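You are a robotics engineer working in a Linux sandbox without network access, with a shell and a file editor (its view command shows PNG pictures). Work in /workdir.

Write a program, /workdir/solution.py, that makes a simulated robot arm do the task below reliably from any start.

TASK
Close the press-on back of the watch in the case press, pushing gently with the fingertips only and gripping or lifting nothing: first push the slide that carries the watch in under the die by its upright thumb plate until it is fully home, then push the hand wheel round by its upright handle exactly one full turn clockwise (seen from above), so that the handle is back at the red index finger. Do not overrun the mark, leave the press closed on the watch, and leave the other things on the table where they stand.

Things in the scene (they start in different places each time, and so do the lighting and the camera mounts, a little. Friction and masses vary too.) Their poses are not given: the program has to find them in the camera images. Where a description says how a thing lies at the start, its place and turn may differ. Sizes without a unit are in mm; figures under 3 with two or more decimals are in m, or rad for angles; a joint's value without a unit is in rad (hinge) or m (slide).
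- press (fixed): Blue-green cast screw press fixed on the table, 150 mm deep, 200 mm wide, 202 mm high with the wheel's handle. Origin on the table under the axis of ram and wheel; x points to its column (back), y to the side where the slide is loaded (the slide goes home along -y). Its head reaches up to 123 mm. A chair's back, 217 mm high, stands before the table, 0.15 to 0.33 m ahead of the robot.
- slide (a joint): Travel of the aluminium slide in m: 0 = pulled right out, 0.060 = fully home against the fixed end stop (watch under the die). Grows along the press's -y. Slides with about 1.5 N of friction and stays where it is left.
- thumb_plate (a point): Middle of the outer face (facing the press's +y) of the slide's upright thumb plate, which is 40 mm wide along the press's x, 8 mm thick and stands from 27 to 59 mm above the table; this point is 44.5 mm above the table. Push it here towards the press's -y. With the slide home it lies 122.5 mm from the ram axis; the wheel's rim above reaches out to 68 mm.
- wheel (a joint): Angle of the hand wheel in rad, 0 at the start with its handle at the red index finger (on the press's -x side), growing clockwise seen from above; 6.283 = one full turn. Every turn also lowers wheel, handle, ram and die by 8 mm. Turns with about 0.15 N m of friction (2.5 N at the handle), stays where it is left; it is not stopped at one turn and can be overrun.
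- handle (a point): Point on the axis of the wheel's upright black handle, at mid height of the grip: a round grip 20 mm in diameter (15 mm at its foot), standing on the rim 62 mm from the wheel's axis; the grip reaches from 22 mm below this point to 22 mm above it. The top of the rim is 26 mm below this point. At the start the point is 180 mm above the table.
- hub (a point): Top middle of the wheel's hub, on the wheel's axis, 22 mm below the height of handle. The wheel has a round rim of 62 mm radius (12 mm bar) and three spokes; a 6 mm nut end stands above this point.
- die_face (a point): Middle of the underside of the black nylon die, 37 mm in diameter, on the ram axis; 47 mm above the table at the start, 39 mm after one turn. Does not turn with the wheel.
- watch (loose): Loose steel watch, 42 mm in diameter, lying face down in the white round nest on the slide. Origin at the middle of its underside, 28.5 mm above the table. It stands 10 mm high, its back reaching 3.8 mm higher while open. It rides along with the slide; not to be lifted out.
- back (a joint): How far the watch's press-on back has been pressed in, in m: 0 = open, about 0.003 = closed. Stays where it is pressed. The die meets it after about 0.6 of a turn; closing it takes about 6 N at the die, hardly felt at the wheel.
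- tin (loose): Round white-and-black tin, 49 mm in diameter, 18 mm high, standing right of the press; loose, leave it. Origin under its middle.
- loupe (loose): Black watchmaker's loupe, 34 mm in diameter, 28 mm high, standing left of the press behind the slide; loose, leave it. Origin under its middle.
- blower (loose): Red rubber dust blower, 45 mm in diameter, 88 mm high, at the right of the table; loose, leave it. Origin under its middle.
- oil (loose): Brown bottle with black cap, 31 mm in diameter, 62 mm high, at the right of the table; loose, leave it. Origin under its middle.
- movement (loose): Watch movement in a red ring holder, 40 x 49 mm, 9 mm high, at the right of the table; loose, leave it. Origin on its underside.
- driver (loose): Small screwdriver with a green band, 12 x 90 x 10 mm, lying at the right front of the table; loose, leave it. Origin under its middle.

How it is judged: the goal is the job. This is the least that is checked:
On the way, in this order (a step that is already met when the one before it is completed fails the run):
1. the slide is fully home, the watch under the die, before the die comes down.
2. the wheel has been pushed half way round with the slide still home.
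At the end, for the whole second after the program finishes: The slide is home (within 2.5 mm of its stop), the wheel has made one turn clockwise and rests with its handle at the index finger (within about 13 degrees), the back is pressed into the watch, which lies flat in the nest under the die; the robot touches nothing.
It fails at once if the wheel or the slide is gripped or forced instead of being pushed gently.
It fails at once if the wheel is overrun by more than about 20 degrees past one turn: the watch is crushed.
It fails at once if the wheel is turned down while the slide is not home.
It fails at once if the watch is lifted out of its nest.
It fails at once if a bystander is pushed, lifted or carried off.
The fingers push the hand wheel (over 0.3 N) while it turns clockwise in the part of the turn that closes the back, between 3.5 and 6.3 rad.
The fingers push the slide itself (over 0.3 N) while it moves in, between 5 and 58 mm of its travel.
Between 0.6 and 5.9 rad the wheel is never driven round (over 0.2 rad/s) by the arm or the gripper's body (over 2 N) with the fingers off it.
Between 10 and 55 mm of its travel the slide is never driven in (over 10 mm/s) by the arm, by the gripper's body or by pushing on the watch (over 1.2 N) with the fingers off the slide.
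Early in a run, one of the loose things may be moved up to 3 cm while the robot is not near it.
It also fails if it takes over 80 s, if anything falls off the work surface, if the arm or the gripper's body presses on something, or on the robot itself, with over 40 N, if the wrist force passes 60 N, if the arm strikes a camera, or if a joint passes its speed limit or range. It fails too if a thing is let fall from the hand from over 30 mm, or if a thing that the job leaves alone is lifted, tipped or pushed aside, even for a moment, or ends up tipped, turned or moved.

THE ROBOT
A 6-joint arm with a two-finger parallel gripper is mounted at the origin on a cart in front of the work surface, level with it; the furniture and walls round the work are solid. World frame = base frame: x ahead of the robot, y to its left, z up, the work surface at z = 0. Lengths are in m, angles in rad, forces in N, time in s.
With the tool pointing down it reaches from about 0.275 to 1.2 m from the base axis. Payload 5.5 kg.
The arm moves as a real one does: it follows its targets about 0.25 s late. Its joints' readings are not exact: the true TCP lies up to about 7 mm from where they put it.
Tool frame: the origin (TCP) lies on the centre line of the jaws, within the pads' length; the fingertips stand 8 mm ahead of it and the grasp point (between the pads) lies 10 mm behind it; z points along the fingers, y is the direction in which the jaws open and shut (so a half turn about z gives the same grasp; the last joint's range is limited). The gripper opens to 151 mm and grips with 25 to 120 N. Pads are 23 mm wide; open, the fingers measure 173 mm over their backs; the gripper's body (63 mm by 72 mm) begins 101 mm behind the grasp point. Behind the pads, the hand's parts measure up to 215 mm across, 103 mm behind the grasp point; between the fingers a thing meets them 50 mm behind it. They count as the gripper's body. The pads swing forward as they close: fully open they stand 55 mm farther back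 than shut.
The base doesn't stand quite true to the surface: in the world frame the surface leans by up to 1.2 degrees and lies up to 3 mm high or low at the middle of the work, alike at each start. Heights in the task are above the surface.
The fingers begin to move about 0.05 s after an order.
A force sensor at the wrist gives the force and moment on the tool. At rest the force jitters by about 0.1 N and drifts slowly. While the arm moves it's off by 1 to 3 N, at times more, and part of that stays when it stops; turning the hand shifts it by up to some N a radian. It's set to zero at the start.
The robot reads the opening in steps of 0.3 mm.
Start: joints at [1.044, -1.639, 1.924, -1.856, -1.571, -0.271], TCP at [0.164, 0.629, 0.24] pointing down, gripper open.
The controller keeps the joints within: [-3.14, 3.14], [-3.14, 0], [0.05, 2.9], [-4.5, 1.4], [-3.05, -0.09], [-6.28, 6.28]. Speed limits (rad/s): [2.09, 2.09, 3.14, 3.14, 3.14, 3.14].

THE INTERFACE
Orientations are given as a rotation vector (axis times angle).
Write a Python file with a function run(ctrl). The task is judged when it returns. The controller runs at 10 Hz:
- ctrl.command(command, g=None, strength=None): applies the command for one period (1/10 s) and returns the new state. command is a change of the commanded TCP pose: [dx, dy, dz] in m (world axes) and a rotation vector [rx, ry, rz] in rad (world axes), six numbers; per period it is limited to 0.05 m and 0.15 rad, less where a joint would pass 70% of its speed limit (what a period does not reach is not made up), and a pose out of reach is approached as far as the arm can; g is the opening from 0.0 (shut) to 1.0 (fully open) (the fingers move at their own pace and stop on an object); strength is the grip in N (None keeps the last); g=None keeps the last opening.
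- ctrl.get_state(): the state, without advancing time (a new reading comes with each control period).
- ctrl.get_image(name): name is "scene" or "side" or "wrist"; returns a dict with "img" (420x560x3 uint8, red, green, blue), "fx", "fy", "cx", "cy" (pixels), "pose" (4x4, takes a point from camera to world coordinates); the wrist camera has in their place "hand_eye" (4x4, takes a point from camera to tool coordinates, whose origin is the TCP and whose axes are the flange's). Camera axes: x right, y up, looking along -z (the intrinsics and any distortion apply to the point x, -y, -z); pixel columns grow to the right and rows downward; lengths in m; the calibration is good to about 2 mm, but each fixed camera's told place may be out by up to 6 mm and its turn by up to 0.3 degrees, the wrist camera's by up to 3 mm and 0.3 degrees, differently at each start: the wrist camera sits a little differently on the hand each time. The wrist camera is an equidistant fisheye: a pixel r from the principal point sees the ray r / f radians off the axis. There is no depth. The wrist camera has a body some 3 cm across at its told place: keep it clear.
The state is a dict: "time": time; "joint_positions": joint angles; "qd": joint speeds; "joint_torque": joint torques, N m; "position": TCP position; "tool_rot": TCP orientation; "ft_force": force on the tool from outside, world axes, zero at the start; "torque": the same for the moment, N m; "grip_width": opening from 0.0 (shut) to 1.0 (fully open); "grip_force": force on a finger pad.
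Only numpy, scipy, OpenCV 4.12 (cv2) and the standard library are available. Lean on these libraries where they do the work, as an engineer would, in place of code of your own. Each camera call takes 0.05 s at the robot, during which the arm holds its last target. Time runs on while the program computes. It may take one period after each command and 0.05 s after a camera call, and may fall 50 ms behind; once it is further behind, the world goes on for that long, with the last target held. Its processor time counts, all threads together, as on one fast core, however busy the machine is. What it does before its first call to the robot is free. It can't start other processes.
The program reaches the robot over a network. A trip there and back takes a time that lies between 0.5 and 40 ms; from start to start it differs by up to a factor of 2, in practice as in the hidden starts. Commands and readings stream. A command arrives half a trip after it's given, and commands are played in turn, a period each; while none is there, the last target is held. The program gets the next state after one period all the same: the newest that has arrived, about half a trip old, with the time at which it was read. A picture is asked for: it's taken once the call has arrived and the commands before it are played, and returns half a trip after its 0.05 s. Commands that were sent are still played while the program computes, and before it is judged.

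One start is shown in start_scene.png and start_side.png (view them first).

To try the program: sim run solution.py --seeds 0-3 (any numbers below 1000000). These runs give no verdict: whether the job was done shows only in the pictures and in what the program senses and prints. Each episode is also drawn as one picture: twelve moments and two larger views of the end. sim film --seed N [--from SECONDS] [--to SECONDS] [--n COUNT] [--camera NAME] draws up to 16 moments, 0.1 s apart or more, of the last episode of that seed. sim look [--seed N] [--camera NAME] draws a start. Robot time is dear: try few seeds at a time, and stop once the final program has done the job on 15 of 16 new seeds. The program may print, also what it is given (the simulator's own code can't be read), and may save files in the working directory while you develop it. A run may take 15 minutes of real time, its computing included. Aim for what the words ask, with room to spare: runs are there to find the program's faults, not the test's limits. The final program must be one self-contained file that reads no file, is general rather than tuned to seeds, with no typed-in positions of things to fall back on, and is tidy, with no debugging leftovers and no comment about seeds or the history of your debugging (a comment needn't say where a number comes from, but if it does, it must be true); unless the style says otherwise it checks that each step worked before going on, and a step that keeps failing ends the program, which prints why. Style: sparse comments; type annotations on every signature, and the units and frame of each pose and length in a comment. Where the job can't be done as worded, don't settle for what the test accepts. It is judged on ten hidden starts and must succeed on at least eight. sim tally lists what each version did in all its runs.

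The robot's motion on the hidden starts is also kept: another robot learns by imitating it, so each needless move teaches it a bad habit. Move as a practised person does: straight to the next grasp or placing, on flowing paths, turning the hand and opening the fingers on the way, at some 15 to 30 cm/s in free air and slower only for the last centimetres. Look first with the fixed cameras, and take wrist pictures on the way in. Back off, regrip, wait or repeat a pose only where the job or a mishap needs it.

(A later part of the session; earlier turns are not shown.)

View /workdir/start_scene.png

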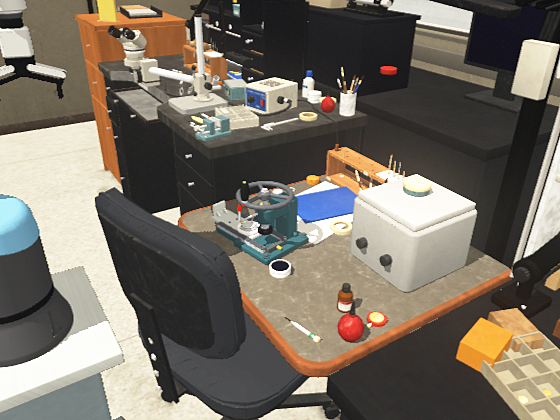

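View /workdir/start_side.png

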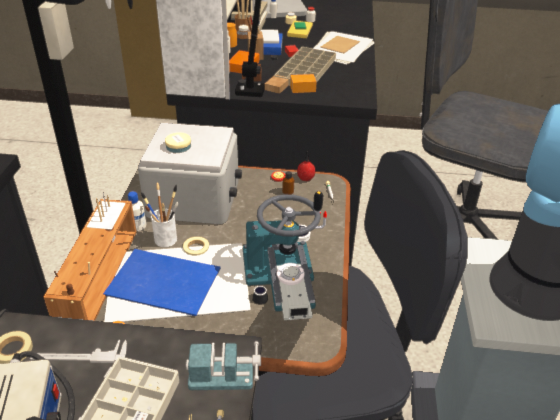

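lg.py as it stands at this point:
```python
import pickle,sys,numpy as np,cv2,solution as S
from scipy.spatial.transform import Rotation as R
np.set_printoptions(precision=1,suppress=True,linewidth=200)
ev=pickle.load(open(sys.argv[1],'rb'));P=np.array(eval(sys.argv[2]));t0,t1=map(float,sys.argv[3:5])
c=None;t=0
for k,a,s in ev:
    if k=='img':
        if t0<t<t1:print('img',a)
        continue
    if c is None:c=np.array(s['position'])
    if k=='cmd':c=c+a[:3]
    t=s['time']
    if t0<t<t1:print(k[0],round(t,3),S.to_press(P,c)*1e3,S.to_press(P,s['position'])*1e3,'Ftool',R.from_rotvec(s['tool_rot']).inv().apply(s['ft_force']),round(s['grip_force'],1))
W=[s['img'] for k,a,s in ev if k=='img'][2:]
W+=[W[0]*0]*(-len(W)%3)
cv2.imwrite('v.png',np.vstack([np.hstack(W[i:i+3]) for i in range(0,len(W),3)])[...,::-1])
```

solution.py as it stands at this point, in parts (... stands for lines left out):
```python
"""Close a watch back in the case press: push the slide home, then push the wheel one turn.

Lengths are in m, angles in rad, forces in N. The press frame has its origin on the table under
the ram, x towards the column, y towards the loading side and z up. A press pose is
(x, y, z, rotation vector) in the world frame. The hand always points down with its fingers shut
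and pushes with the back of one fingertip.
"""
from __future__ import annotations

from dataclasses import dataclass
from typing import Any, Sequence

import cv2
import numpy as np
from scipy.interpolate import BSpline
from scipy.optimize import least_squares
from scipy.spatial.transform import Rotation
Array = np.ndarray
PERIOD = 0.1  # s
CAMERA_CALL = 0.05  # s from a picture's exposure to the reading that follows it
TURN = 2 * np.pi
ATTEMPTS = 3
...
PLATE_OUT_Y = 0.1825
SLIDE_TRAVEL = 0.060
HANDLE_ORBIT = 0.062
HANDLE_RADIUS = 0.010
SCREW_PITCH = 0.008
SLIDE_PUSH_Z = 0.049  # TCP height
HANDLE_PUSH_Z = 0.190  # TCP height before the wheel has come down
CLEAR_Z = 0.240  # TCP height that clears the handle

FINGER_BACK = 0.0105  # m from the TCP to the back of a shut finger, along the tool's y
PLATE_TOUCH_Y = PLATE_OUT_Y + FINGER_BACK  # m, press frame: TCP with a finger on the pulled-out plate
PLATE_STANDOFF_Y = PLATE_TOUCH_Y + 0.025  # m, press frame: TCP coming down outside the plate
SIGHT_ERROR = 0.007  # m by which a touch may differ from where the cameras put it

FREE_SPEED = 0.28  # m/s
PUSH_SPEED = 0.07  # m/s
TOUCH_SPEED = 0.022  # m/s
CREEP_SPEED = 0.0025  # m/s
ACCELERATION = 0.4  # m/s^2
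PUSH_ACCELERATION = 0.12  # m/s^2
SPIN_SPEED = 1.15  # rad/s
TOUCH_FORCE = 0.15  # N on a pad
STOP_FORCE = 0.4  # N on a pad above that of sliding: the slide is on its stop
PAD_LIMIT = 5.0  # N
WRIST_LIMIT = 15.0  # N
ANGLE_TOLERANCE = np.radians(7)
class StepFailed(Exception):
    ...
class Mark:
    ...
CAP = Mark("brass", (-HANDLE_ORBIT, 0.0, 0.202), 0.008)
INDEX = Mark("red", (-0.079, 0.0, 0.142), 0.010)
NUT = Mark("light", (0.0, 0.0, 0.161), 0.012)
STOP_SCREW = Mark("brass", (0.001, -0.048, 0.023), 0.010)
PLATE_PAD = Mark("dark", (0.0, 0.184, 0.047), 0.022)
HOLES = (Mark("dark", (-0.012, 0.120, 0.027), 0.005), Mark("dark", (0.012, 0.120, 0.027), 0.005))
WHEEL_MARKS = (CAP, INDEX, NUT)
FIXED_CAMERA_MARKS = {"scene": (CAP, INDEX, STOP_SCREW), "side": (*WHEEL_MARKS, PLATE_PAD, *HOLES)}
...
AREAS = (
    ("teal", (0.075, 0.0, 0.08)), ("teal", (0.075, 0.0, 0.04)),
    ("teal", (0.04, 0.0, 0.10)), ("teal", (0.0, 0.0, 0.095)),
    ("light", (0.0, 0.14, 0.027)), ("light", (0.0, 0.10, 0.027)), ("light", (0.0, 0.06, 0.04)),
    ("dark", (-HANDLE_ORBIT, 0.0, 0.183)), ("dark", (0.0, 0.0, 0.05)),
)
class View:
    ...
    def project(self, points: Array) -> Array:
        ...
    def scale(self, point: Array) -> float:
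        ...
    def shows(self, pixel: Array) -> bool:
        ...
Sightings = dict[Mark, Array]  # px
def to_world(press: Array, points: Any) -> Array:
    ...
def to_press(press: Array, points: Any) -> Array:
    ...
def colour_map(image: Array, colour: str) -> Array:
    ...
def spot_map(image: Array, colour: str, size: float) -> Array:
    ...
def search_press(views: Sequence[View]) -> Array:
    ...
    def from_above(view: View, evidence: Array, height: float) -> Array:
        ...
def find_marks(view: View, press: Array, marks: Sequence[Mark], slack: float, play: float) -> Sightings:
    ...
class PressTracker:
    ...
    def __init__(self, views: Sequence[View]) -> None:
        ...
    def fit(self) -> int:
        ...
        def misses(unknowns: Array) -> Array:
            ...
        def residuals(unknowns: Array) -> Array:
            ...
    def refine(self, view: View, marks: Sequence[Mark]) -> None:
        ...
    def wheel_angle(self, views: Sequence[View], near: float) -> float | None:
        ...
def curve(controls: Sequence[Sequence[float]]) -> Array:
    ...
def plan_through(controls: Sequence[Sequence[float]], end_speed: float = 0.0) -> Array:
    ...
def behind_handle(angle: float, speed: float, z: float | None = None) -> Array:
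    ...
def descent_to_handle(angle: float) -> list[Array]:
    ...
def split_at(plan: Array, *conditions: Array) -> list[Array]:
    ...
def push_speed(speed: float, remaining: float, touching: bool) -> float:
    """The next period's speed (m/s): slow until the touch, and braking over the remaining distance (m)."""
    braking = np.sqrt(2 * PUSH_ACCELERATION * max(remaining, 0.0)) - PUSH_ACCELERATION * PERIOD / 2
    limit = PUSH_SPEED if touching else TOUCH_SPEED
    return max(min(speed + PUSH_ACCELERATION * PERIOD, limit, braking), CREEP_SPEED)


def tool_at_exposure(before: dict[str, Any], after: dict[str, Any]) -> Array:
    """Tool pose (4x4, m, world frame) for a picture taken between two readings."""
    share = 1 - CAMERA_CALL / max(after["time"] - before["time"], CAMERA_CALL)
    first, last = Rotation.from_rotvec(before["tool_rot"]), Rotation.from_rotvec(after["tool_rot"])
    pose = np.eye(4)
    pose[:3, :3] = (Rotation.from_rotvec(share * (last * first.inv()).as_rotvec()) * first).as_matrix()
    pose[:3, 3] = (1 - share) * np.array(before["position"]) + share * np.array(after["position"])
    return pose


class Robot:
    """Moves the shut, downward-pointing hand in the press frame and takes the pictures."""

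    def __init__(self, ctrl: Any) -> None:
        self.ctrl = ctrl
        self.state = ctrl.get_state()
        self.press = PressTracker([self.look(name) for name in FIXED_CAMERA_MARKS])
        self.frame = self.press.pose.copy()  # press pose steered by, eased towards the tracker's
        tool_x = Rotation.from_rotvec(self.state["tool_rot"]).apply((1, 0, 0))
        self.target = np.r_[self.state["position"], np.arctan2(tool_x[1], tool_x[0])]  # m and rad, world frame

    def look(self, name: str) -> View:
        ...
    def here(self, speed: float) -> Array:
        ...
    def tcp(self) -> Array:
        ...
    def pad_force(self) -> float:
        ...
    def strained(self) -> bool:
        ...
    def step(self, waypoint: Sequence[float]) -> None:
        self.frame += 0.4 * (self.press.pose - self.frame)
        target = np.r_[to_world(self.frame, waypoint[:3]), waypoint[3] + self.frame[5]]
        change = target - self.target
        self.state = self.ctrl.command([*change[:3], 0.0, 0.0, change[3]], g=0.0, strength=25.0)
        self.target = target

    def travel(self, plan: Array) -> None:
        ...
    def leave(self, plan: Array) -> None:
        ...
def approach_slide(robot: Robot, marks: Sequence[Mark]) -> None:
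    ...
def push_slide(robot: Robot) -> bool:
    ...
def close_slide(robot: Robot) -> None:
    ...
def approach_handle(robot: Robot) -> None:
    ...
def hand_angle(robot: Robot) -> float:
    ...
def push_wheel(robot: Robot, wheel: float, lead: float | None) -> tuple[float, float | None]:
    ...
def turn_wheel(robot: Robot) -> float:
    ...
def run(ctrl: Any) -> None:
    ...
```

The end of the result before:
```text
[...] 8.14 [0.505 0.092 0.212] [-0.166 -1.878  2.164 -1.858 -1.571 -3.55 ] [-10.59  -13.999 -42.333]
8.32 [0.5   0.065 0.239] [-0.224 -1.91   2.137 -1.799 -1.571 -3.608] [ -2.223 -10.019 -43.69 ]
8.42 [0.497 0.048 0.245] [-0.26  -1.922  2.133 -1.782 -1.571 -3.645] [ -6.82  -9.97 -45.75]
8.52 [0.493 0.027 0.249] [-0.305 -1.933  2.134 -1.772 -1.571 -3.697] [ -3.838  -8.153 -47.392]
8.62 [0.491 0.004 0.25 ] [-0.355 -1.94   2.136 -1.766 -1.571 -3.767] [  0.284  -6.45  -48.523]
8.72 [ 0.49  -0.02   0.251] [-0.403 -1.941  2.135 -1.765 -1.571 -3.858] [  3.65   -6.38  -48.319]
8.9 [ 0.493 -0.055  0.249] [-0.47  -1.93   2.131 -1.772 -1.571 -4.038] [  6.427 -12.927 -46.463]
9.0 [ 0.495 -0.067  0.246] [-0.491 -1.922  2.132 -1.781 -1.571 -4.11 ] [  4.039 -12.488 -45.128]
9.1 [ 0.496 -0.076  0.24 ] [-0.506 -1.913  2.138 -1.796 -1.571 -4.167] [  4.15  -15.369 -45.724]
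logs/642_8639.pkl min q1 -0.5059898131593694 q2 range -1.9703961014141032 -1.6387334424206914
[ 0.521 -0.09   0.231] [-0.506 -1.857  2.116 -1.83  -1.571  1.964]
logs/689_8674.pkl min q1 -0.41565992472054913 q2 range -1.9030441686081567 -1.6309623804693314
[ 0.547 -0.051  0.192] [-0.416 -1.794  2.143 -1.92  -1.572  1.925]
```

```bash
cd /workdir; cat > ch.py <<'E'
import pickle,glob,cv2,numpy as np,solution as S
from scipy.spatial.transform import Rotation as R
np.set_printoptions(precision=3,suppress=True,linewidth=200)
T=[]
for f in sorted(glob.glob('data/*')):
    d=pickle.load(open(f,'rb'));c=d['side'];v=S.View('side',c['img'],np.array([c['fx']]*2),np.array([c['cx'],c['cy']]),c['pose'])
    g=np.stack(np.meshgrid(np.linspace(.62,.1,330),np.linspace(-.3,.45,470)),-1)
    im=cv2.remap(c['img'],v.project(np.dstack([g,np.full(g.shape[:2],.16)])).astype('f4'),None,1)
    im=(255*(im/255)**.6).astype('u1');im[::47]=(255,0,0);im[:,::33]=(255,0,0);T.append(im)
cv2.imwrite('v.png',np.vstack([np.hstack(T[:5]),np.hstack(T[5:])])[...,::-1])
for d in pickle.load(open('ex/a.pkl','rb'))[1]:
    s=d['state'];q=s['joint_positions'][0];n=np.array([-np.sin(q),np.cos(q),0]);z=R.from_rotvec(s['tool_rot']).apply([0,0,1])
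    print(n@s['position'],n@z,(n@s['position']-.1742)/(n@z))
for f in ('logs/527_8857.pkl','logs/642_8639.pkl'):
    St=[e[2] for e in pickle.load(open(f,'rb')) if e[0]=='cmd']
    print([(round(float(s['joint_positions'][0]),3),round(float(s['joint_torque'][0]),1)) for s in St if s['joint_positions'][0]<-.47])
E
python3 ch.py
```

View /workdir/v.png

```text
0.17400521720909773 1.331729238099012e-05 -14.626305808251917
0.07469599509553798 -0.253480441963391 0.39255101550924754
0.07490333230011263 -0.25295119919718423 0.39255266634447605
0.1740011664018712 2.9773226375490918e-06 -66.78268442297005
0.17399035389060716 -2.4622371217683534e-05 8.514456529770383
[(-0.471, 5.5), (-0.485, 2.4), (-0.495, 2.5), (-0.502, 1.9), (-0.506, 0.9), (-0.508, -0.6), (-0.509, -2.1), (-0.51, -2.9), (-0.51, -2.8), (-0.509, -2.4), (-0.509, -1.5), (-0.508, -0.8), (-0.507, -0.4), (-0.505, -0.3), (-0.503, -0.2), (-0.501, 1.3), (-0.498, 2.3), (-0.495, 2.5), (-0.49, 2.6), (-0.484, 2.7), (-0.476, 2.7), (-0.474, 1.8), (-0.483, 2.2), (-0.49, 2.4), (-0.497, 2.7), (-0.502, 2.9), (-0.506, 2.8), (-0.508, 0.9), (-0.51, -1.0), (-0.51, -1.4), (-0.51, -1.1), (-0.509, -0.2), (-0.509, 0.5), (-0.508, 0.9), (-0.507, 1.1), (-0.507, 1.2), (-0.507, 1.4), (-0.507, 1.3), (-0.507, 0.5), (-0.507, -1.2), (-0.508, -1.0), (-0.508, -1.4), (-0.509, -2.2), (-0.509, -2.8), (-0.51, -3.3), (-0.51, -3.7), (-0.51, -3.9)]
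[(-0.481, 3.4), (-0.493, 3.3), (-0.499, 2.2), (-0.502, 1.1), (-0.504, 0.5), (-0.505, 0.0), (-0.505, -0.3), (-0.505, -0.5), (-0.504, -0.3), (-0.504, -0.4), (-0.503, -0.4), (-0.502, -0.4), (-0.5, 0.3), (-0.499, 0.9), (-0.497, 1.4), (-0.495, 2.2), (-0.49, 3.0), (-0.484, 2.9), (-0.476, 2.5), (-0.478, 1.7), (-0.486, 2.0), (-0.492, 2.2), (-0.497, 2.4), (-0.501, 2.5), (-0.503, 2.3), (-0.504, 2.0), (-0.504, 1.4), (-0.504, 1.0), (-0.503, 0.5), (-0.502, 0.3), (-0.502, 0.3), (-0.501, 0.3), (-0.501, 0.2), (-0.502, -0.3), (-0.502, -1.0), (-0.503, -0.5), (-0.504, -0.3), (-0.504, -0.2), (-0.505, -0.2), (-0.506, -0.3), (-0.506, -0.4)]
```

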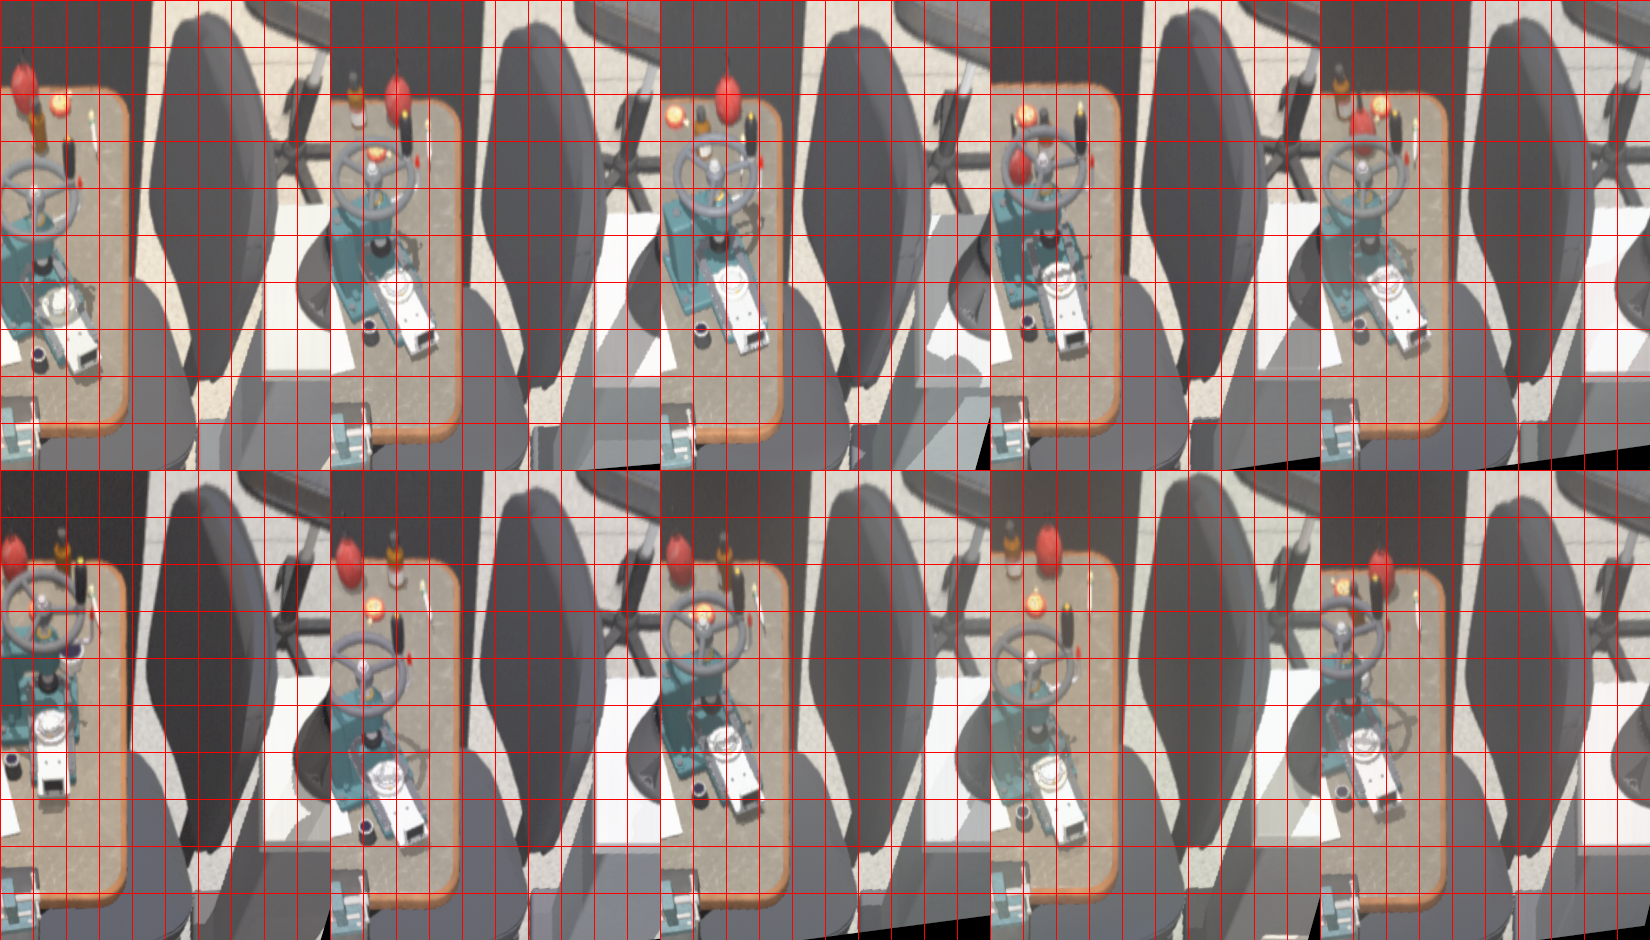

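```bash
cd /workdir; cat > edit.py <<'E'
s=open('solution.py').read()
def rep(a,b):
    global s
    assert s.count(a)==1,a
    s=s.replace(a,b)
rep("""The hand always points down with its fingers shut
and pushes with the back of one fingertip.""","""The hand points down with its fingers shut and
pushes with the back of one fingertip.""")
rep("""FREE_SPEED = 0.28""","""BASE_LIMIT = -0.42  # rad of the first joint; from about -0.5 the shoulder meets the chair's back
WRIST_OFFSET = 0.174  # m, sideways from the base axis to the wrist centre
HAND_LENGTH = 0.392  # m from the wrist centre to the TCP

FREE_SPEED = 0.28""")
rep('''def tool_at_exposure(''','''def hand_rotation(position: Array, heading: float) -> Rotation:
    """The tool's rotation for a TCP position (m) and heading (rad), all in the world frame.

    It points straight down, or leans to the left as far as keeps the first joint above BASE_LIMIT.
    """
    ahead = np.array([np.cos(BASE_LIMIT), np.sin(BASE_LIMIT), 0.0])
    left = np.cross((0.0, 0.0, 1.0), ahead)
    easing = 0.015  # m
    wrist_shift = easing * np.logaddexp(0.0, (WRIST_OFFSET - left @ position) / easing)  # m
    lean = np.arcsin(min(wrist_shift / HAND_LENGTH, 0.5))
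    return Rotation.from_rotvec(-lean * ahead) * Rotation.from_euler("xz", (np.pi, heading))


def tool_at_exposure(''')
rep('''        tool_x = Rotation.from_rotvec(self.state["tool_rot"]).apply((1, 0, 0))
''','''        self.rotation = Rotation.from_rotvec(self.state["tool_rot"])  # as commanded, world frame
        tool_x = self.rotation.apply((1, 0, 0))
''')
rep('''        change = target - self.target
        self.state = self.ctrl.command([*change[:3], 0.0, 0.0, change[3]], g=0.0, strength=25.0)
        self.target = target
''','''        rotation = hand_rotation(target[:3], target[3])
        change = np.r_[target[:3] - self.target[:3], (rotation * self.rotation.inv()).as_rotvec()]
        self.state = self.ctrl.command(change, g=0.0, strength=25.0)
        self.target, self.rotation = target, rotation
''')
rep('"""Moves the shut, downward-pointing hand in','"""Moves the shut hand in')
open('solution.py','w').write(s)
E
python3 edit.py
cat > chk.py <<'E'
import numpy as np,solution as S
# command sizes and lean over extreme press poses, no simulator
for x,y,yaw in [(.52,-.11,0),(.52,-.11,.6),(.6,.04,0),(.555,-.03,.3)]:
    class C:
        m=0;l=0
        def command(s,c,**k): s.m=max(s.m,np.linalg.norm(c[3:]));s.l=max(s.l,np.degrees(np.arccos(-r.rotation.apply([0,0,1])[2])));return dict(position=r.target[:3],ft_force=np.zeros(3),grip_force=.8)
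    class P:
        pose=np.array([x,y,0,0,0,yaw])
        def refine(s,*a):pass
    r=S.Robot.__new__(S.Robot);r.ctrl=C();r.press=P();r.frame=P.pose.copy();r.target=np.array([.164,.629,.24,1.315]);r.rotation=S.hand_rotation(r.target[:3],1.315);r.look=lambda n:0
    S.approach_slide(r,());a=r.ctrl.m;r.ctrl.m=0
    r.step((0,.15,.049,np.pi));r.step((0,.136,.049,np.pi));S.approach_handle(r);b=r.ctrl.m;r.ctrl.m=0
    print(S.push_wheel(r,0,None),a,b,r.ctrl.m,r.ctrl.l)
E
python3 chk.py
cat >> rec.txt <<'E'
_run0=_run
def _run(r):
    try:_run0(r)
    finally:
        St=[e[2] for e in r.ev if e[0]=='cmd'];g=np.array([s['grip_force'] for s in St]);on=g>.15
        seg=np.split(np.arange(len(g)),np.flatnonzero(np.diff(on))+1)
        print('q1min %.3f'%min(s['joint_positions'][0] for s in St),'contacts',[(round(St[i[0]]['time'],1),len(i),round(float(np.median(g[i])),1),round(float(g[i].max()),1)) for i in seg if on[i[0]]])
E
cat solution.py rec.txt > dev.py
```

```text
(np.float64(6.283185307179586), -0.11290322580645161) 0.07992204460764643 0.10722465735570562 0.11445741068560361 19.011780859159654
(np.float64(6.283185307179586), -0.11290322580645161) 0.11084066083941965 0.10132273826296315 0.11445704521803232 19.013123857519822
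(np.float64(6.283185307179586), -0.11290322580645161) 0.08776089586522771 0.09871203956802298 0.11290364995355422 0.13036555058469979
(np.float64(6.283185307179586), -0.11290322580645161) 0.10639006997039384 0.10233771314815218 0.11342229016749138 6.055901250538343
/workdir/chk.py:6: RuntimeWarning: invalid value encountered in arccos
  def command(s,c,**k): s.m=max(s.m,np.linalg.norm(c[3:]));s.l=max(s.l,np.degrees(np.arccos(-r.rotation.apply([0,0,1])[2])));return dict(position=r.target[:3],ft_force=np.zeros(3),grip_force=.8)
```

```bash
cd /workdir; sim run dev.py --seeds 2,3,5,8
```

```text
seed 2: ran (19.07 s, 0.14 s of it while the program computed)
  peaks (forces smoothed over 0.04 s; joint_speed as a share of its limit): {'wrist_N': 5.04, 'joint_speed': 0.53}
  printed:
    slide True [-0.0001  0.1313  0.0488] t 7.2 [ 0.5318 -0.0423  0.0073  0.007   0.      0.3584]
    felt/lead [359.1187  -1.8727] [3, 6, 4, 3, 3, 2] [ 0.5317 -0.0425  0.0073  0.0121 -0.0003  0.3605]
    seen 358.5456937907821
    Done: the slide is home and the wheel stands at 359 degrees.
    q1min -0.420 contacts [(4.5, 28, 0.8, 2.1), (10.4, 65, 1.4, 1.9)]
    /workdir/logs/481_8861.pkl
seed 3: ran (18.72 s, 0.14 s of it while the program computed)
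  peaks (forces smoothed over 0.04 s; joint_speed as a share of its limit): {'wrist_N': 4.9, 'joint_speed': 0.5}
  printed:
    slide True [0.     0.1319 0.0489] t 6.9 [ 0.5388 -0.0334  0.0115  0.0053 -0.0006  0.2425]
    felt/lead [359.1588  -1.6583] [3, 6, 4, 4, 3, 2] [ 0.5393 -0.034   0.0106  0.0106 -0.0008  0.2446]
    seen 359.1588226430932
    Done: the slide is home and the wheel stands at 359 degrees.
    q1min -0.419 contacts [(4.5, 25, 0.8, 1.9), (10.1, 65, 1.4, 1.8)]
    /workdir/logs/577_8745.pkl
seed 5: ran (19.36 s, 0.14 s of it while the program computed)
  peaks (forces smoothed over 0.04 s; joint_speed as a share of its limit): {'wrist_N': 4.99, 'joint_speed': 0.43}
  printed:
    slide True [-0.      0.1312  0.0489] t 7.5 [ 0.5551 -0.0852  0.0071  0.0027  0.0008  0.0426]
    felt/lead [359.1869  -1.711 ] [3, 6, 5, 4, 3, 2] [ 0.5545 -0.0864  0.0066  0.0093  0.0017  0.0431]
    seen 359.47342809369167
    Done: the slide is home and the wheel stands at 359 degrees.
    q1min -0.420 contacts [(4.8, 28, 0.8, 2.4), (10.7, 65, 1.5, 1.7)]
    /workdir/logs/596_8581.pkl
seed 8: ran (19.12 s, 0.14 s of it while the program computed)
  peaks (forces smoothed over 0.04 s; joint_speed as a share of its limit): {'wrist_N': 4.95, 'joint_speed': 0.53}
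  printed:
    slide True [0.     0.1329 0.0489] t 7.2 [ 0.5612  0.0181  0.0087  0.011  -0.003   0.3694]
    felt/lead [359.1701   0.3657] [3, 6, 4, 4, 3, 2] [ 0.5621  0.0179  0.008   0.0172 -0.0052  0.3739]
    seen 360.0294875677969
    Done: the slide is home and the wheel stands at 360 degrees.
    q1min -0.395 contacts [(4.3, 30, 0.8, 2.6), (10.5, 65, 1.4, 1.8)]
    /workdir/logs/379_8665.pkl
seed 2 drawn, picture: /workdir/pics/film_20_2.png
seed 3 drawn, picture: /workdir/pics/film_20_3.png
seed 5 drawn, picture: /workdir/pics/film_20_5.png
seed 8 drawn, picture: /workdir/pics/film_20_8.png
4 run
```

View /workdir/pics/film_20_5.png

```bash
cd /workdir; sim film --seed 5 --from 8.5 --to 18 --n 12 --camera side; python3 lg.py logs/596_8581.pkl "[0.5545,-0.0864,0.0066,0.0093,0.0017,0.0431]" 3.6 11.2; cat solution.py | sed -n 230,330p
```

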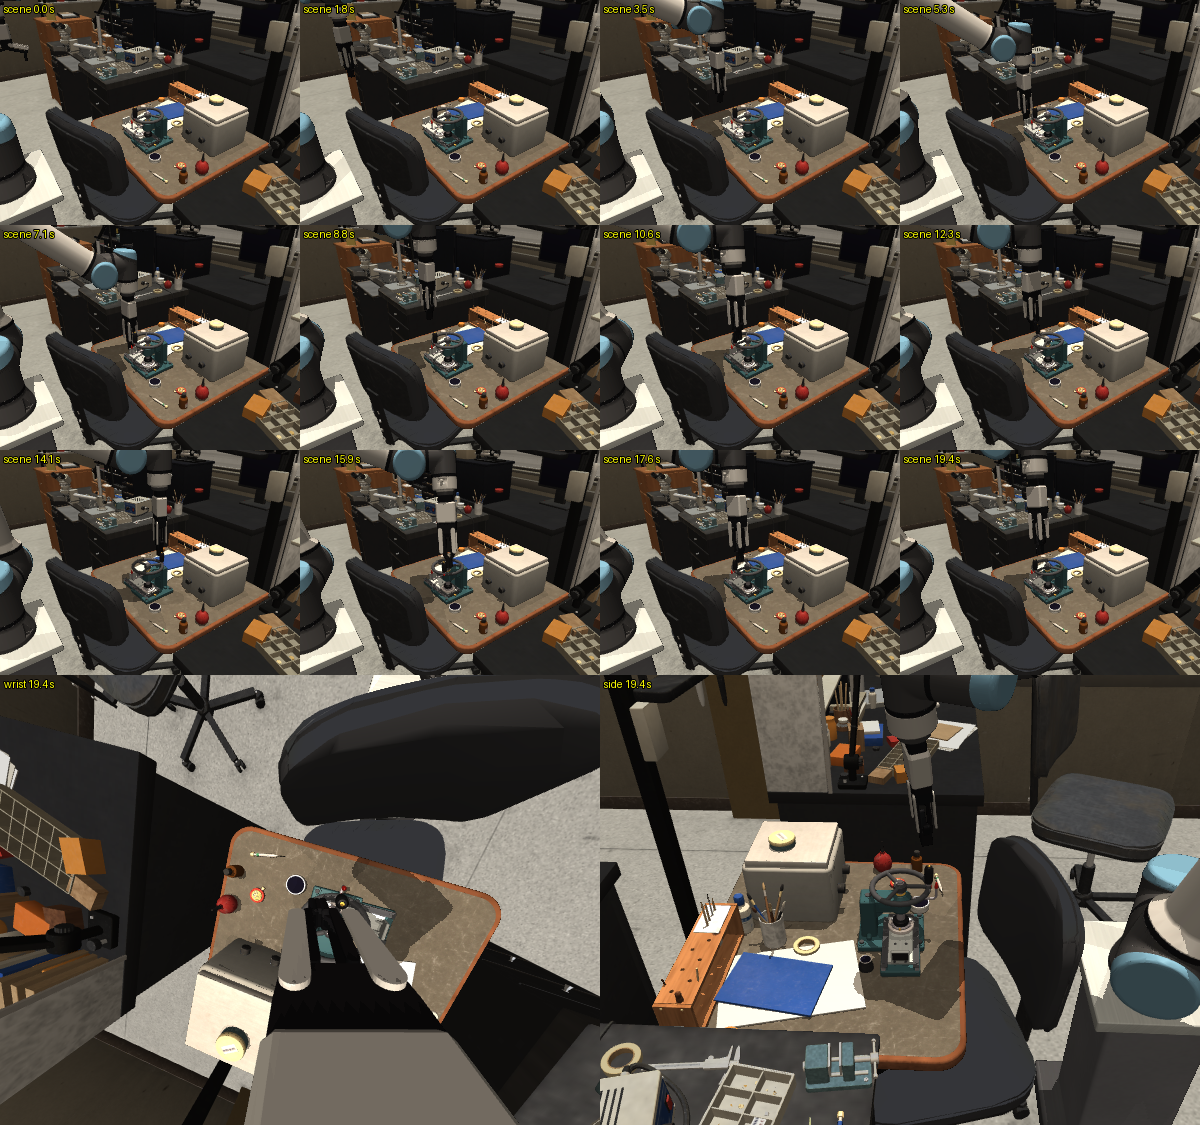

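```text
picture: /workdir/pics/part_0_5.png
s 3.65 [  0.8 217.7  78. ] [  0.6 219.5 108.8] Ftool [-0.1  0.9  2. ] 0.0
c 3.75 [  0.8 216.3  65.7] [  0.7 218.6  94.2] Ftool [-0.2 -1.4  1. ] 0.0
c 3.85 [  0.8 213.2  57. ] [  1.  217.8  83.2] Ftool [-0.2 -1.4  0.8] 0.0
c 3.95 [  0.8 209.2  51.7] [  1.  216.3  73. ] Ftool [ 0.5 -0.1 -0.2] 0.0
c 4.05 [  0.8 205.2  49.2] [  0.9 214.   64.2] Ftool [-1.1 -0.9 -0.7] 0.0
c 4.15 [  0.8 202.   48.4] [  0.8 210.9  57.5] Ftool [ 0.3 -0.6  0.6] 0.0
c 4.25 [  0.8 199.5  48.3] [  0.8 207.5  53.2] Ftool [-0.6 -0.1 -0.1] 0.0
c 4.35 [  0.8 197.3  48.3] [  0.7 204.3  50.7] Ftool [-0.6 -0.2 -0.6] 0.0
c 4.45 [  0.8 195.1  48.3] [  0.7 201.5  49.5] Ftool [-0.6  0.2 -0.7] 0.0
c 4.55 [  0.8 192.9  48.3] [  0.8 199.   48.8] Ftool [ 0.3 -0.8 -0.3] 0.0
c 4.65 [  0.8 190.7  48.3] [  0.8 196.6  48.5] Ftool [-0.7 -0.2  0. ] 0.0
c 4.75 [  0.7 188.5  48.3] [  0.8 194.4  48.4] Ftool [-0.3  0.1 -0.2] 0.0
c 4.85 [  0.7 186.3  48.3] [  0.8 192.2  48.4] Ftool [ 0.5  1.7 -0.4] 0.7
c 4.95 [  0.7 182.9  48.4] [  0.8 190.1  48.3] Ftool [ 0.4  1.7 -0.4] 0.8
c 5.05 [  0.7 178.3  48.4] [  0.8 187.5  48.3] Ftool [-0.1  2.3 -0.1] 0.8
c 5.15 [  0.7 172.5  48.4] [  0.8 184.4  48.4] Ftool [-1.4  2.1 -0.3] 0.8
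c 5.25 [  0.7 165.5  48.5] [  0.8 180.3  48.4] Ftool [-1.   1.8  0.4] 0.9
c 5.35 [  0.7 158.5  48.5] [  0.8 175.2  48.4] Ftool [-1.5  2.3  2. ] 0.9
c 5.45 [  0.7 151.7  48.6] [  0.8 169.2  48.4] Ftool [-1.1  1.6  2.8] 0.9
c 5.55 [  0.7 146.1  48.6] [  0.8 162.7  48.4] Ftool [-1.7  1.1  2.2] 0.9
c 5.65 [  0.7 141.7  48.6] [  0.8 156.4  48.5] Ftool [-0.1  1.   1.9] 0.9
c 5.75 [  0.7 138.4  48.7] [  0.8 150.6  48.5] Ftool [-1.2  1.8  1.1] 0.8
c 5.85 [  0.7 136.4  48.7] [  0.7 145.7  48.5] Ftool [-1.3  0.4  0.1] 0.8
c 5.95 [  0.7 135.6  48.7] [  0.7 141.8  48.6] Ftool [-0.4  1.1  1. ] 0.8
c 6.05 [  0.7 135.4  48.7] [  0.7 139.1  48.6] Ftool [-1.4  0.9  1.3] 0.8
c 6.15 [  0.7 135.1  48.7] [  0.7 137.4  48.6] Ftool [-1.   1.1  1.3] 0.8
c 6.25 [  0.7 134.9  48.7] [  0.7 136.4  48.6] Ftool [-1.   1.1  1.5] 0.8
c 6.35 [  0.7 134.6  48.7] [  0.7 135.7  48.6] Ftool [-1.1  0.9  1.6] 0.8
c 6.45 [  0.7 134.4  48.7] [  0.7 135.3  48.6] Ftool [-1.   1.2  1.6] 0.8
c 6.55 [  0.7 134.1  48.7] [  0.7 135.   48.6] Ftool [-1.   1.2  1.3] 0.8
c 6.65 [  0.7 133.9  48.7] [  0.7 134.7  48.6] Ftool [-1.4  1.2  1.4] 0.8
c 6.75 [  0.7 133.6  48.7] [  0.7 134.4  48.6] Ftool [-1.2  0.7  1.3] 0.8
c 6.85 [  0.7 133.4  48.7] [  0.7 134.2  48.6] Ftool [-1.5  1.2  1.6] 0.8
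c 6.95 [  0.7 133.1  48.7] [  0.7 133.9  48.6] Ftool [-1.3  1.3  1.5] 0.8
c 7.05 [  0.7 132.9  48.7] [  0.7 133.7  48.6] Ftool [-1.1  1.   1.5] 0.8
c 7.15 [  0.7 132.6  48.7] [  0.7 133.4  48.6] Ftool [-0.9  1.1  1.5] 0.8
c 7.25 [  0.7 132.4  48.7] [  0.7 133.2  48.6] Ftool [-1.   0.8  1.2] 0.8
c 7.35 [  0.7 132.1  48.7] [  0.7 132.9  48.6] Ftool [-1.   1.4  1.7] 1.0
c 7.45 [  0.7 131.9  48.7] [  0.7 132.8  48.6] Ftool [-1.   2.8  1.4] 1.8
c 7.55 [  0.7 135.8  48.7] [  0.7 132.7  48.6] Ftool [-0.9  4.2  1. ] 2.4
c 7.65 [  0.7 137.7  49.1] [  0.7 133.2  48.6] Ftool [-0.  -0.9  0.3] 0.0
c 7.75 [  0.7 141.5  53.3] [  0.7 134.7  48.8] Ftool [-0.  -0.6  0.6] 0.0
c 7.85 [  0.7 144.2  62.5] [  0.7 136.9  49.9] Ftool [-0.  -1.4  1.2] 0.0
c 7.95 [  0.7 145.7  76. ] [  0.6 139.6  53.5] Ftool [-0.3 -0.3  1. ] 0.0
c 8.05 [  0.7 146.1  93.3] [  0.6 142.1  60.5] Ftool [-1.5  0.   1. ] 0.0
c 8.15 [  0.7 146.  114.5] [  0.7 143.9  71.4] Ftool [-0.3 -1.2  0.8] 0.0
c 8.25 [  0.7 145.6 139.1] [  1.  144.9  86.2] Ftool [-0.9  1.2  0.9] 0.0
c 8.35 [  0.6 144.9 165.7] [  1.3 145.2 104.7] Ftool [-0.8 -0.   0.7] 0.0
c 8.45 [  0.4 143.5 193.1] [  1.6 145.  126.5] Ftool [-1.   0.4  1.3] 0.0
c 8.55 [ -3.3 134.4 218.4] [  1.9 144.4 150.8] Ftool [-1.6  1.9  0.7] 0.0
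c 8.65 [-12.3 114.3 234.3] [  1.1 141.5 176.2] Ftool [-2.1  1.4  0.2] 0.0
c 8.75 [-23.5  89.9 239.7] [ -2.1 133.3 199.6] Ftool [-2.5  0.4 -1.3] 0.0
img wrist
s 8.833 [-23.5  89.9 239.7] [ -7.1 121.6 215.1] Ftool [-1.4  0.2 -2.1] 0.0
c 8.933 [-34.9  64.2 240.2] [-13.9 107.2 227.3] Ftool [-0.8 -0.2 -2.5] 0.0
c 9.033 [-44.6  38.6 240.3] [-20.9  92.3 233.9] Ftool [ 0.2  0.  -0.5] 0.0
c 9.133 [-51.3  13.8 240.3] [-29.1  73.1 237.2] Ftool [ 0.5  0.8 -1.5] 0.0
c 9.233 [-53.4  -8.1 240.3] [-37.4  51.2 238.6] Ftool [ 1.2 -0.7 -0.4] 0.0
c 9.333 [-52.6 -25.9 237.2] [-44.1  28.6 239.1] Ftool [-0.8  0.6 -1.5] 0.0
img wrist
s 9.417 [-52.6 -25.9 237.2] [-47.7  10.6 238.8] Ftool [0.8 0.7 0.4] 0.0
c 9.517 [-52.1 -36.5 227.3] [-50.2  -6.3 237.9] Ftool [ 0.1 -1.8  0.4] 0.0
c 9.617 [-52.  -39.1 215.9] [-51.1 -18.6 235.3] Ftool [-0.1 -1.7 -1.6] 0.0
c 9.717 [-52.3 -38.7 205.7] [-51.5 -27.8 229.1] Ftool [-1.5 -1.  -0.7] 0.0
c 9.817 [-53.5 -36.9 197.5] [-51.7 -33.3 220.8] Ftool [ 0.6 -0.7  0. ] 0.0
c 9.917 [-55.4 -33.8 192.4] [-52.2 -35.7 211.9] Ftool [-0.5 -0.1  0.1] 0.0
c 10.017 [-57.4 -30.6 190.6] [-53.3 -35.7 203.9] Ftool [ 0.  -1.  -0.3] 0.0
c 10.117 [-58.8 -28.3 190.2] [-54.7 -34.2 197.9] Ftool [-0.7 -0.3  0.1] 0.0
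c 10.217 [-59.8 -26.2 190.2] [-56.3 -32.1 194.2] Ftool [-0.6 -0.6  0.1] 0.0
c 10.317 [-60.7 -24.1 190.1] [-57.7 -29.8 192.1] Ftool [-0.1  0.1 -0. ] 0.0
c 10.417 [-61.5 -22.  190.1] [-58.9 -27.7 191.1] Ftool [-0.2  0.  -0. ] 0.0
c 10.517 [-62.2 -19.8 190. ] [-60.  -25.5 190.6] Ftool [0.7 0.2 0.2] 0.0
c 10.617 [-62.9 -17.5 190. ] [-60.9 -23.3 190.3] Ftool [-0.4 -0.2  0.4] 0.0
c 10.717 [-63.5 -15.3 189.9] [-61.6 -21.3 190.2] Ftool [-1.6 -3.   1.5] 1.3
c 10.817 [-64.2 -11.8 189.9] [-62.3 -19.1 190.2] Ftool [-1.7 -2.2  1. ] 1.1
c 10.917 [-64.9  -7.  189.8] [-63.  -16.6 190.1] Ftool [-0.9 -3.1  0.5] 1.2
c 11.017 [-65.3  -0.9 189.7] [-63.7 -13.3 190. ] Ftool [-1.3 -3.2  0.3] 1.2
c 11.117 [-65.    6.5 189.5] [-64.3  -9.1 189.8] Ftool [-2.5 -3.   1.2] 1.2
            agreeing = self.fit()
        if agreeing < 6:
            raise StepFailed("the press was not recognised in the fixed cameras")

    def fit(self) -> int:
        """Refit the pose; returns how many sightings agree with it."""
        groups = [(view, np.array([mark.point for mark in seen]), np.array(list(seen.values())))
                  for view, seen in self.sightings.items() if seen]
        if not groups:
            return 0

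        def misses(unknowns: Array) -> Array:
            """Pixel error of each sighting, for a press pose followed by each view's place error."""
            return np.vstack([view.project(to_world(unknowns, points) + error) - pixels
                              for (view, points, pixels), error in zip(groups, unknowns[6:].reshape(-1, 3))])

        spread = np.r_[0.01, 0.01, np.repeat([0.0015 if view.name == "wrist" else 0.006 for view, _, _ in groups], 3)]

        def residuals(unknowns: Array) -> Array:
            return np.r_[misses(unknowns).ravel() / 0.7, np.r_[unknowns[3:5], unknowns[6:]] / spread]

        start = np.r_[self.pose, np.zeros(3 * len(groups))]
        best = least_squares(residuals, start, loss="soft_l1", x_scale=0.01, ftol=1e-3, max_nfev=12).x
        self.pose = best[:6]
        self.camera_error = {view.name: error for (view, _, _), error in zip(groups, best[6:].reshape(-1, 3))}
        return int(np.sum(np.linalg.norm(misses(best), axis=1) < 2))

    def refine(self, view: View, marks: Sequence[Mark]) -> None:
        seen = find_marks(view, self.pose, marks, 0.014, 0.004)
        if len(seen) >= 2:
            self.sightings[view] = seen
            self.fit()

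    def wheel_angle(self, views: Sequence[View], near: float) -> float | None:
        """The wheel angle close to near (rad) at which two cameras or more see the handle's cap."""
        angles = near + np.arange(-0.6, 0.6, 0.005)
        helix = to_world(self.pose, np.column_stack([
            -HANDLE_ORBIT * np.cos(angles), HANDLE_ORBIT * np.sin(angles), CAP.point[2] - SCREW_PITCH * angles / TURN]))
        evidence = []
        for view in views:
            size = CAP.size * view.scale(helix[-1])
            spots = cv2.GaussianBlur(spot_map(view.image, CAP.colour, size), (0, 0), size / 4)
            pixels = view.project(helix + self.camera_error.get(view.name, 0)).astype(np.float32)
            evidence.append(cv2.remap(spots, pixels[None], None, cv2.INTER_LINEAR)[0])
        votes = np.sqrt(evidence)
        best = np.argmax(votes.sum(axis=0))
        return float(angles[best]) if np.sum(votes[:, best] > 0.3) >= 2 else None


# A waypoint is (x, y, z, heading, speed): the TCP in m and the direction of the tool's x in rad,
# both in the press frame, and the greatest speed there in m/s. A plan is one waypoint per period.

def curve(controls: Sequence[Sequence[float]]) -> Array:
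    """Close-set waypoints on the smooth curve that these waypoints pull into shape."""
    knots = np.r_[0, 0, np.linspace(0, 1, len(controls) - 1), 1, 1]
    return BSpline(knots, np.array(controls), 2)(np.linspace(0, 1, 1000))


def plan_through(controls: Sequence[Sequence[float]], end_speed: float = 0.0) -> Array:
    """The plan along the curve of these waypoints, from rest to end_speed (m/s)."""
    path = curve(controls)
    steps = np.diff(path, axis=0)
    lengths = np.maximum(np.linalg.norm(steps[:, :3], axis=1), 1e-7)
    speeds = path[:, 4].copy()
    spinning = np.flatnonzero(np.abs(steps[:, 3]) > 1e-6)
    speeds[spinning] = np.minimum(speeds[spinning], SPIN_SPEED * lengths[spinning] / np.abs(steps[spinning, 3]))
    speeds[0], speeds[-1] = 0.0, end_speed
    gain = 2 * ACCELERATION * np.r_[0, np.cumsum(lengths)]
    speeding_up = np.minimum.accumulate(speeds ** 2 - gain) + gain
    slowing_down = np.minimum.accumulate((speeds ** 2 + gain)[::-1])[::-1] - gain
    speeds = np.sqrt(np.maximum(np.minimum(speeding_up, slowing_down), 1e-8))
    times = np.r_[0, np.cumsum(2 * lengths / (speeds[:-1] + speeds[1:]))]
    ticks = np.linspace(0, times[-1], int(np.ceil(times[-1] / PERIOD)) + 1)[1:]
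    return np.column_stack([np.interp(ticks, times, column) for column in path.T])


def behind_handle(angle: float, speed: float, z: float | None = None) -> Array:
    """The waypoint at which a finger's back lies flat on the handle at this wheel angle (z in m, press frame)."""
    outward, forward = np.array([-np.cos(angle), np.sin(angle)]), np.array([np.sin(angle), np.cos(angle)])
    x, y = HANDLE_ORBIT * outward - (HANDLE_RADIUS + FINGER_BACK) * forward
    return np.array([x, y, HANDLE_PUSH_Z - SCREW_PITCH * angle / TURN if z is None else z, np.pi - angle, speed])


def descent_to_handle(angle: float) -> list[Array]:
    """Waypoints that come down a little behind the handle and swing into its circle."""
    return [behind_handle(angle - 0.33, 0.14, CLEAR_Z), behind_handle(angle - 0.33, 0.08),
            behind_handle(angle - 0.13, TOUCH_SPEED)]


def split_at(plan: Array, *conditions: Array) -> list[Array]:
    """Cut a plan where each condition on its waypoints first holds."""
    return np.split(plan, np.maximum.accumulate([np.argmax(condition) for condition in conditions]))


def push_speed(speed: float, remaining: float, touching: bool) -> float:
    """The next period's speed (m/s): slow until the touch, and braking over the remaining distance (m)."""
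    braking = np.sqrt(2 * PUSH_ACCELERATION * max(remaining, 0.0)) - PUSH_ACCELERATION * PERIOD / 2
    limit = PUSH_SPEED if touching else TOUCH_SPEED
    return max(min(speed + PUSH_ACCELERATION * PERIOD, limit, braking), CREEP_SPEED)
```

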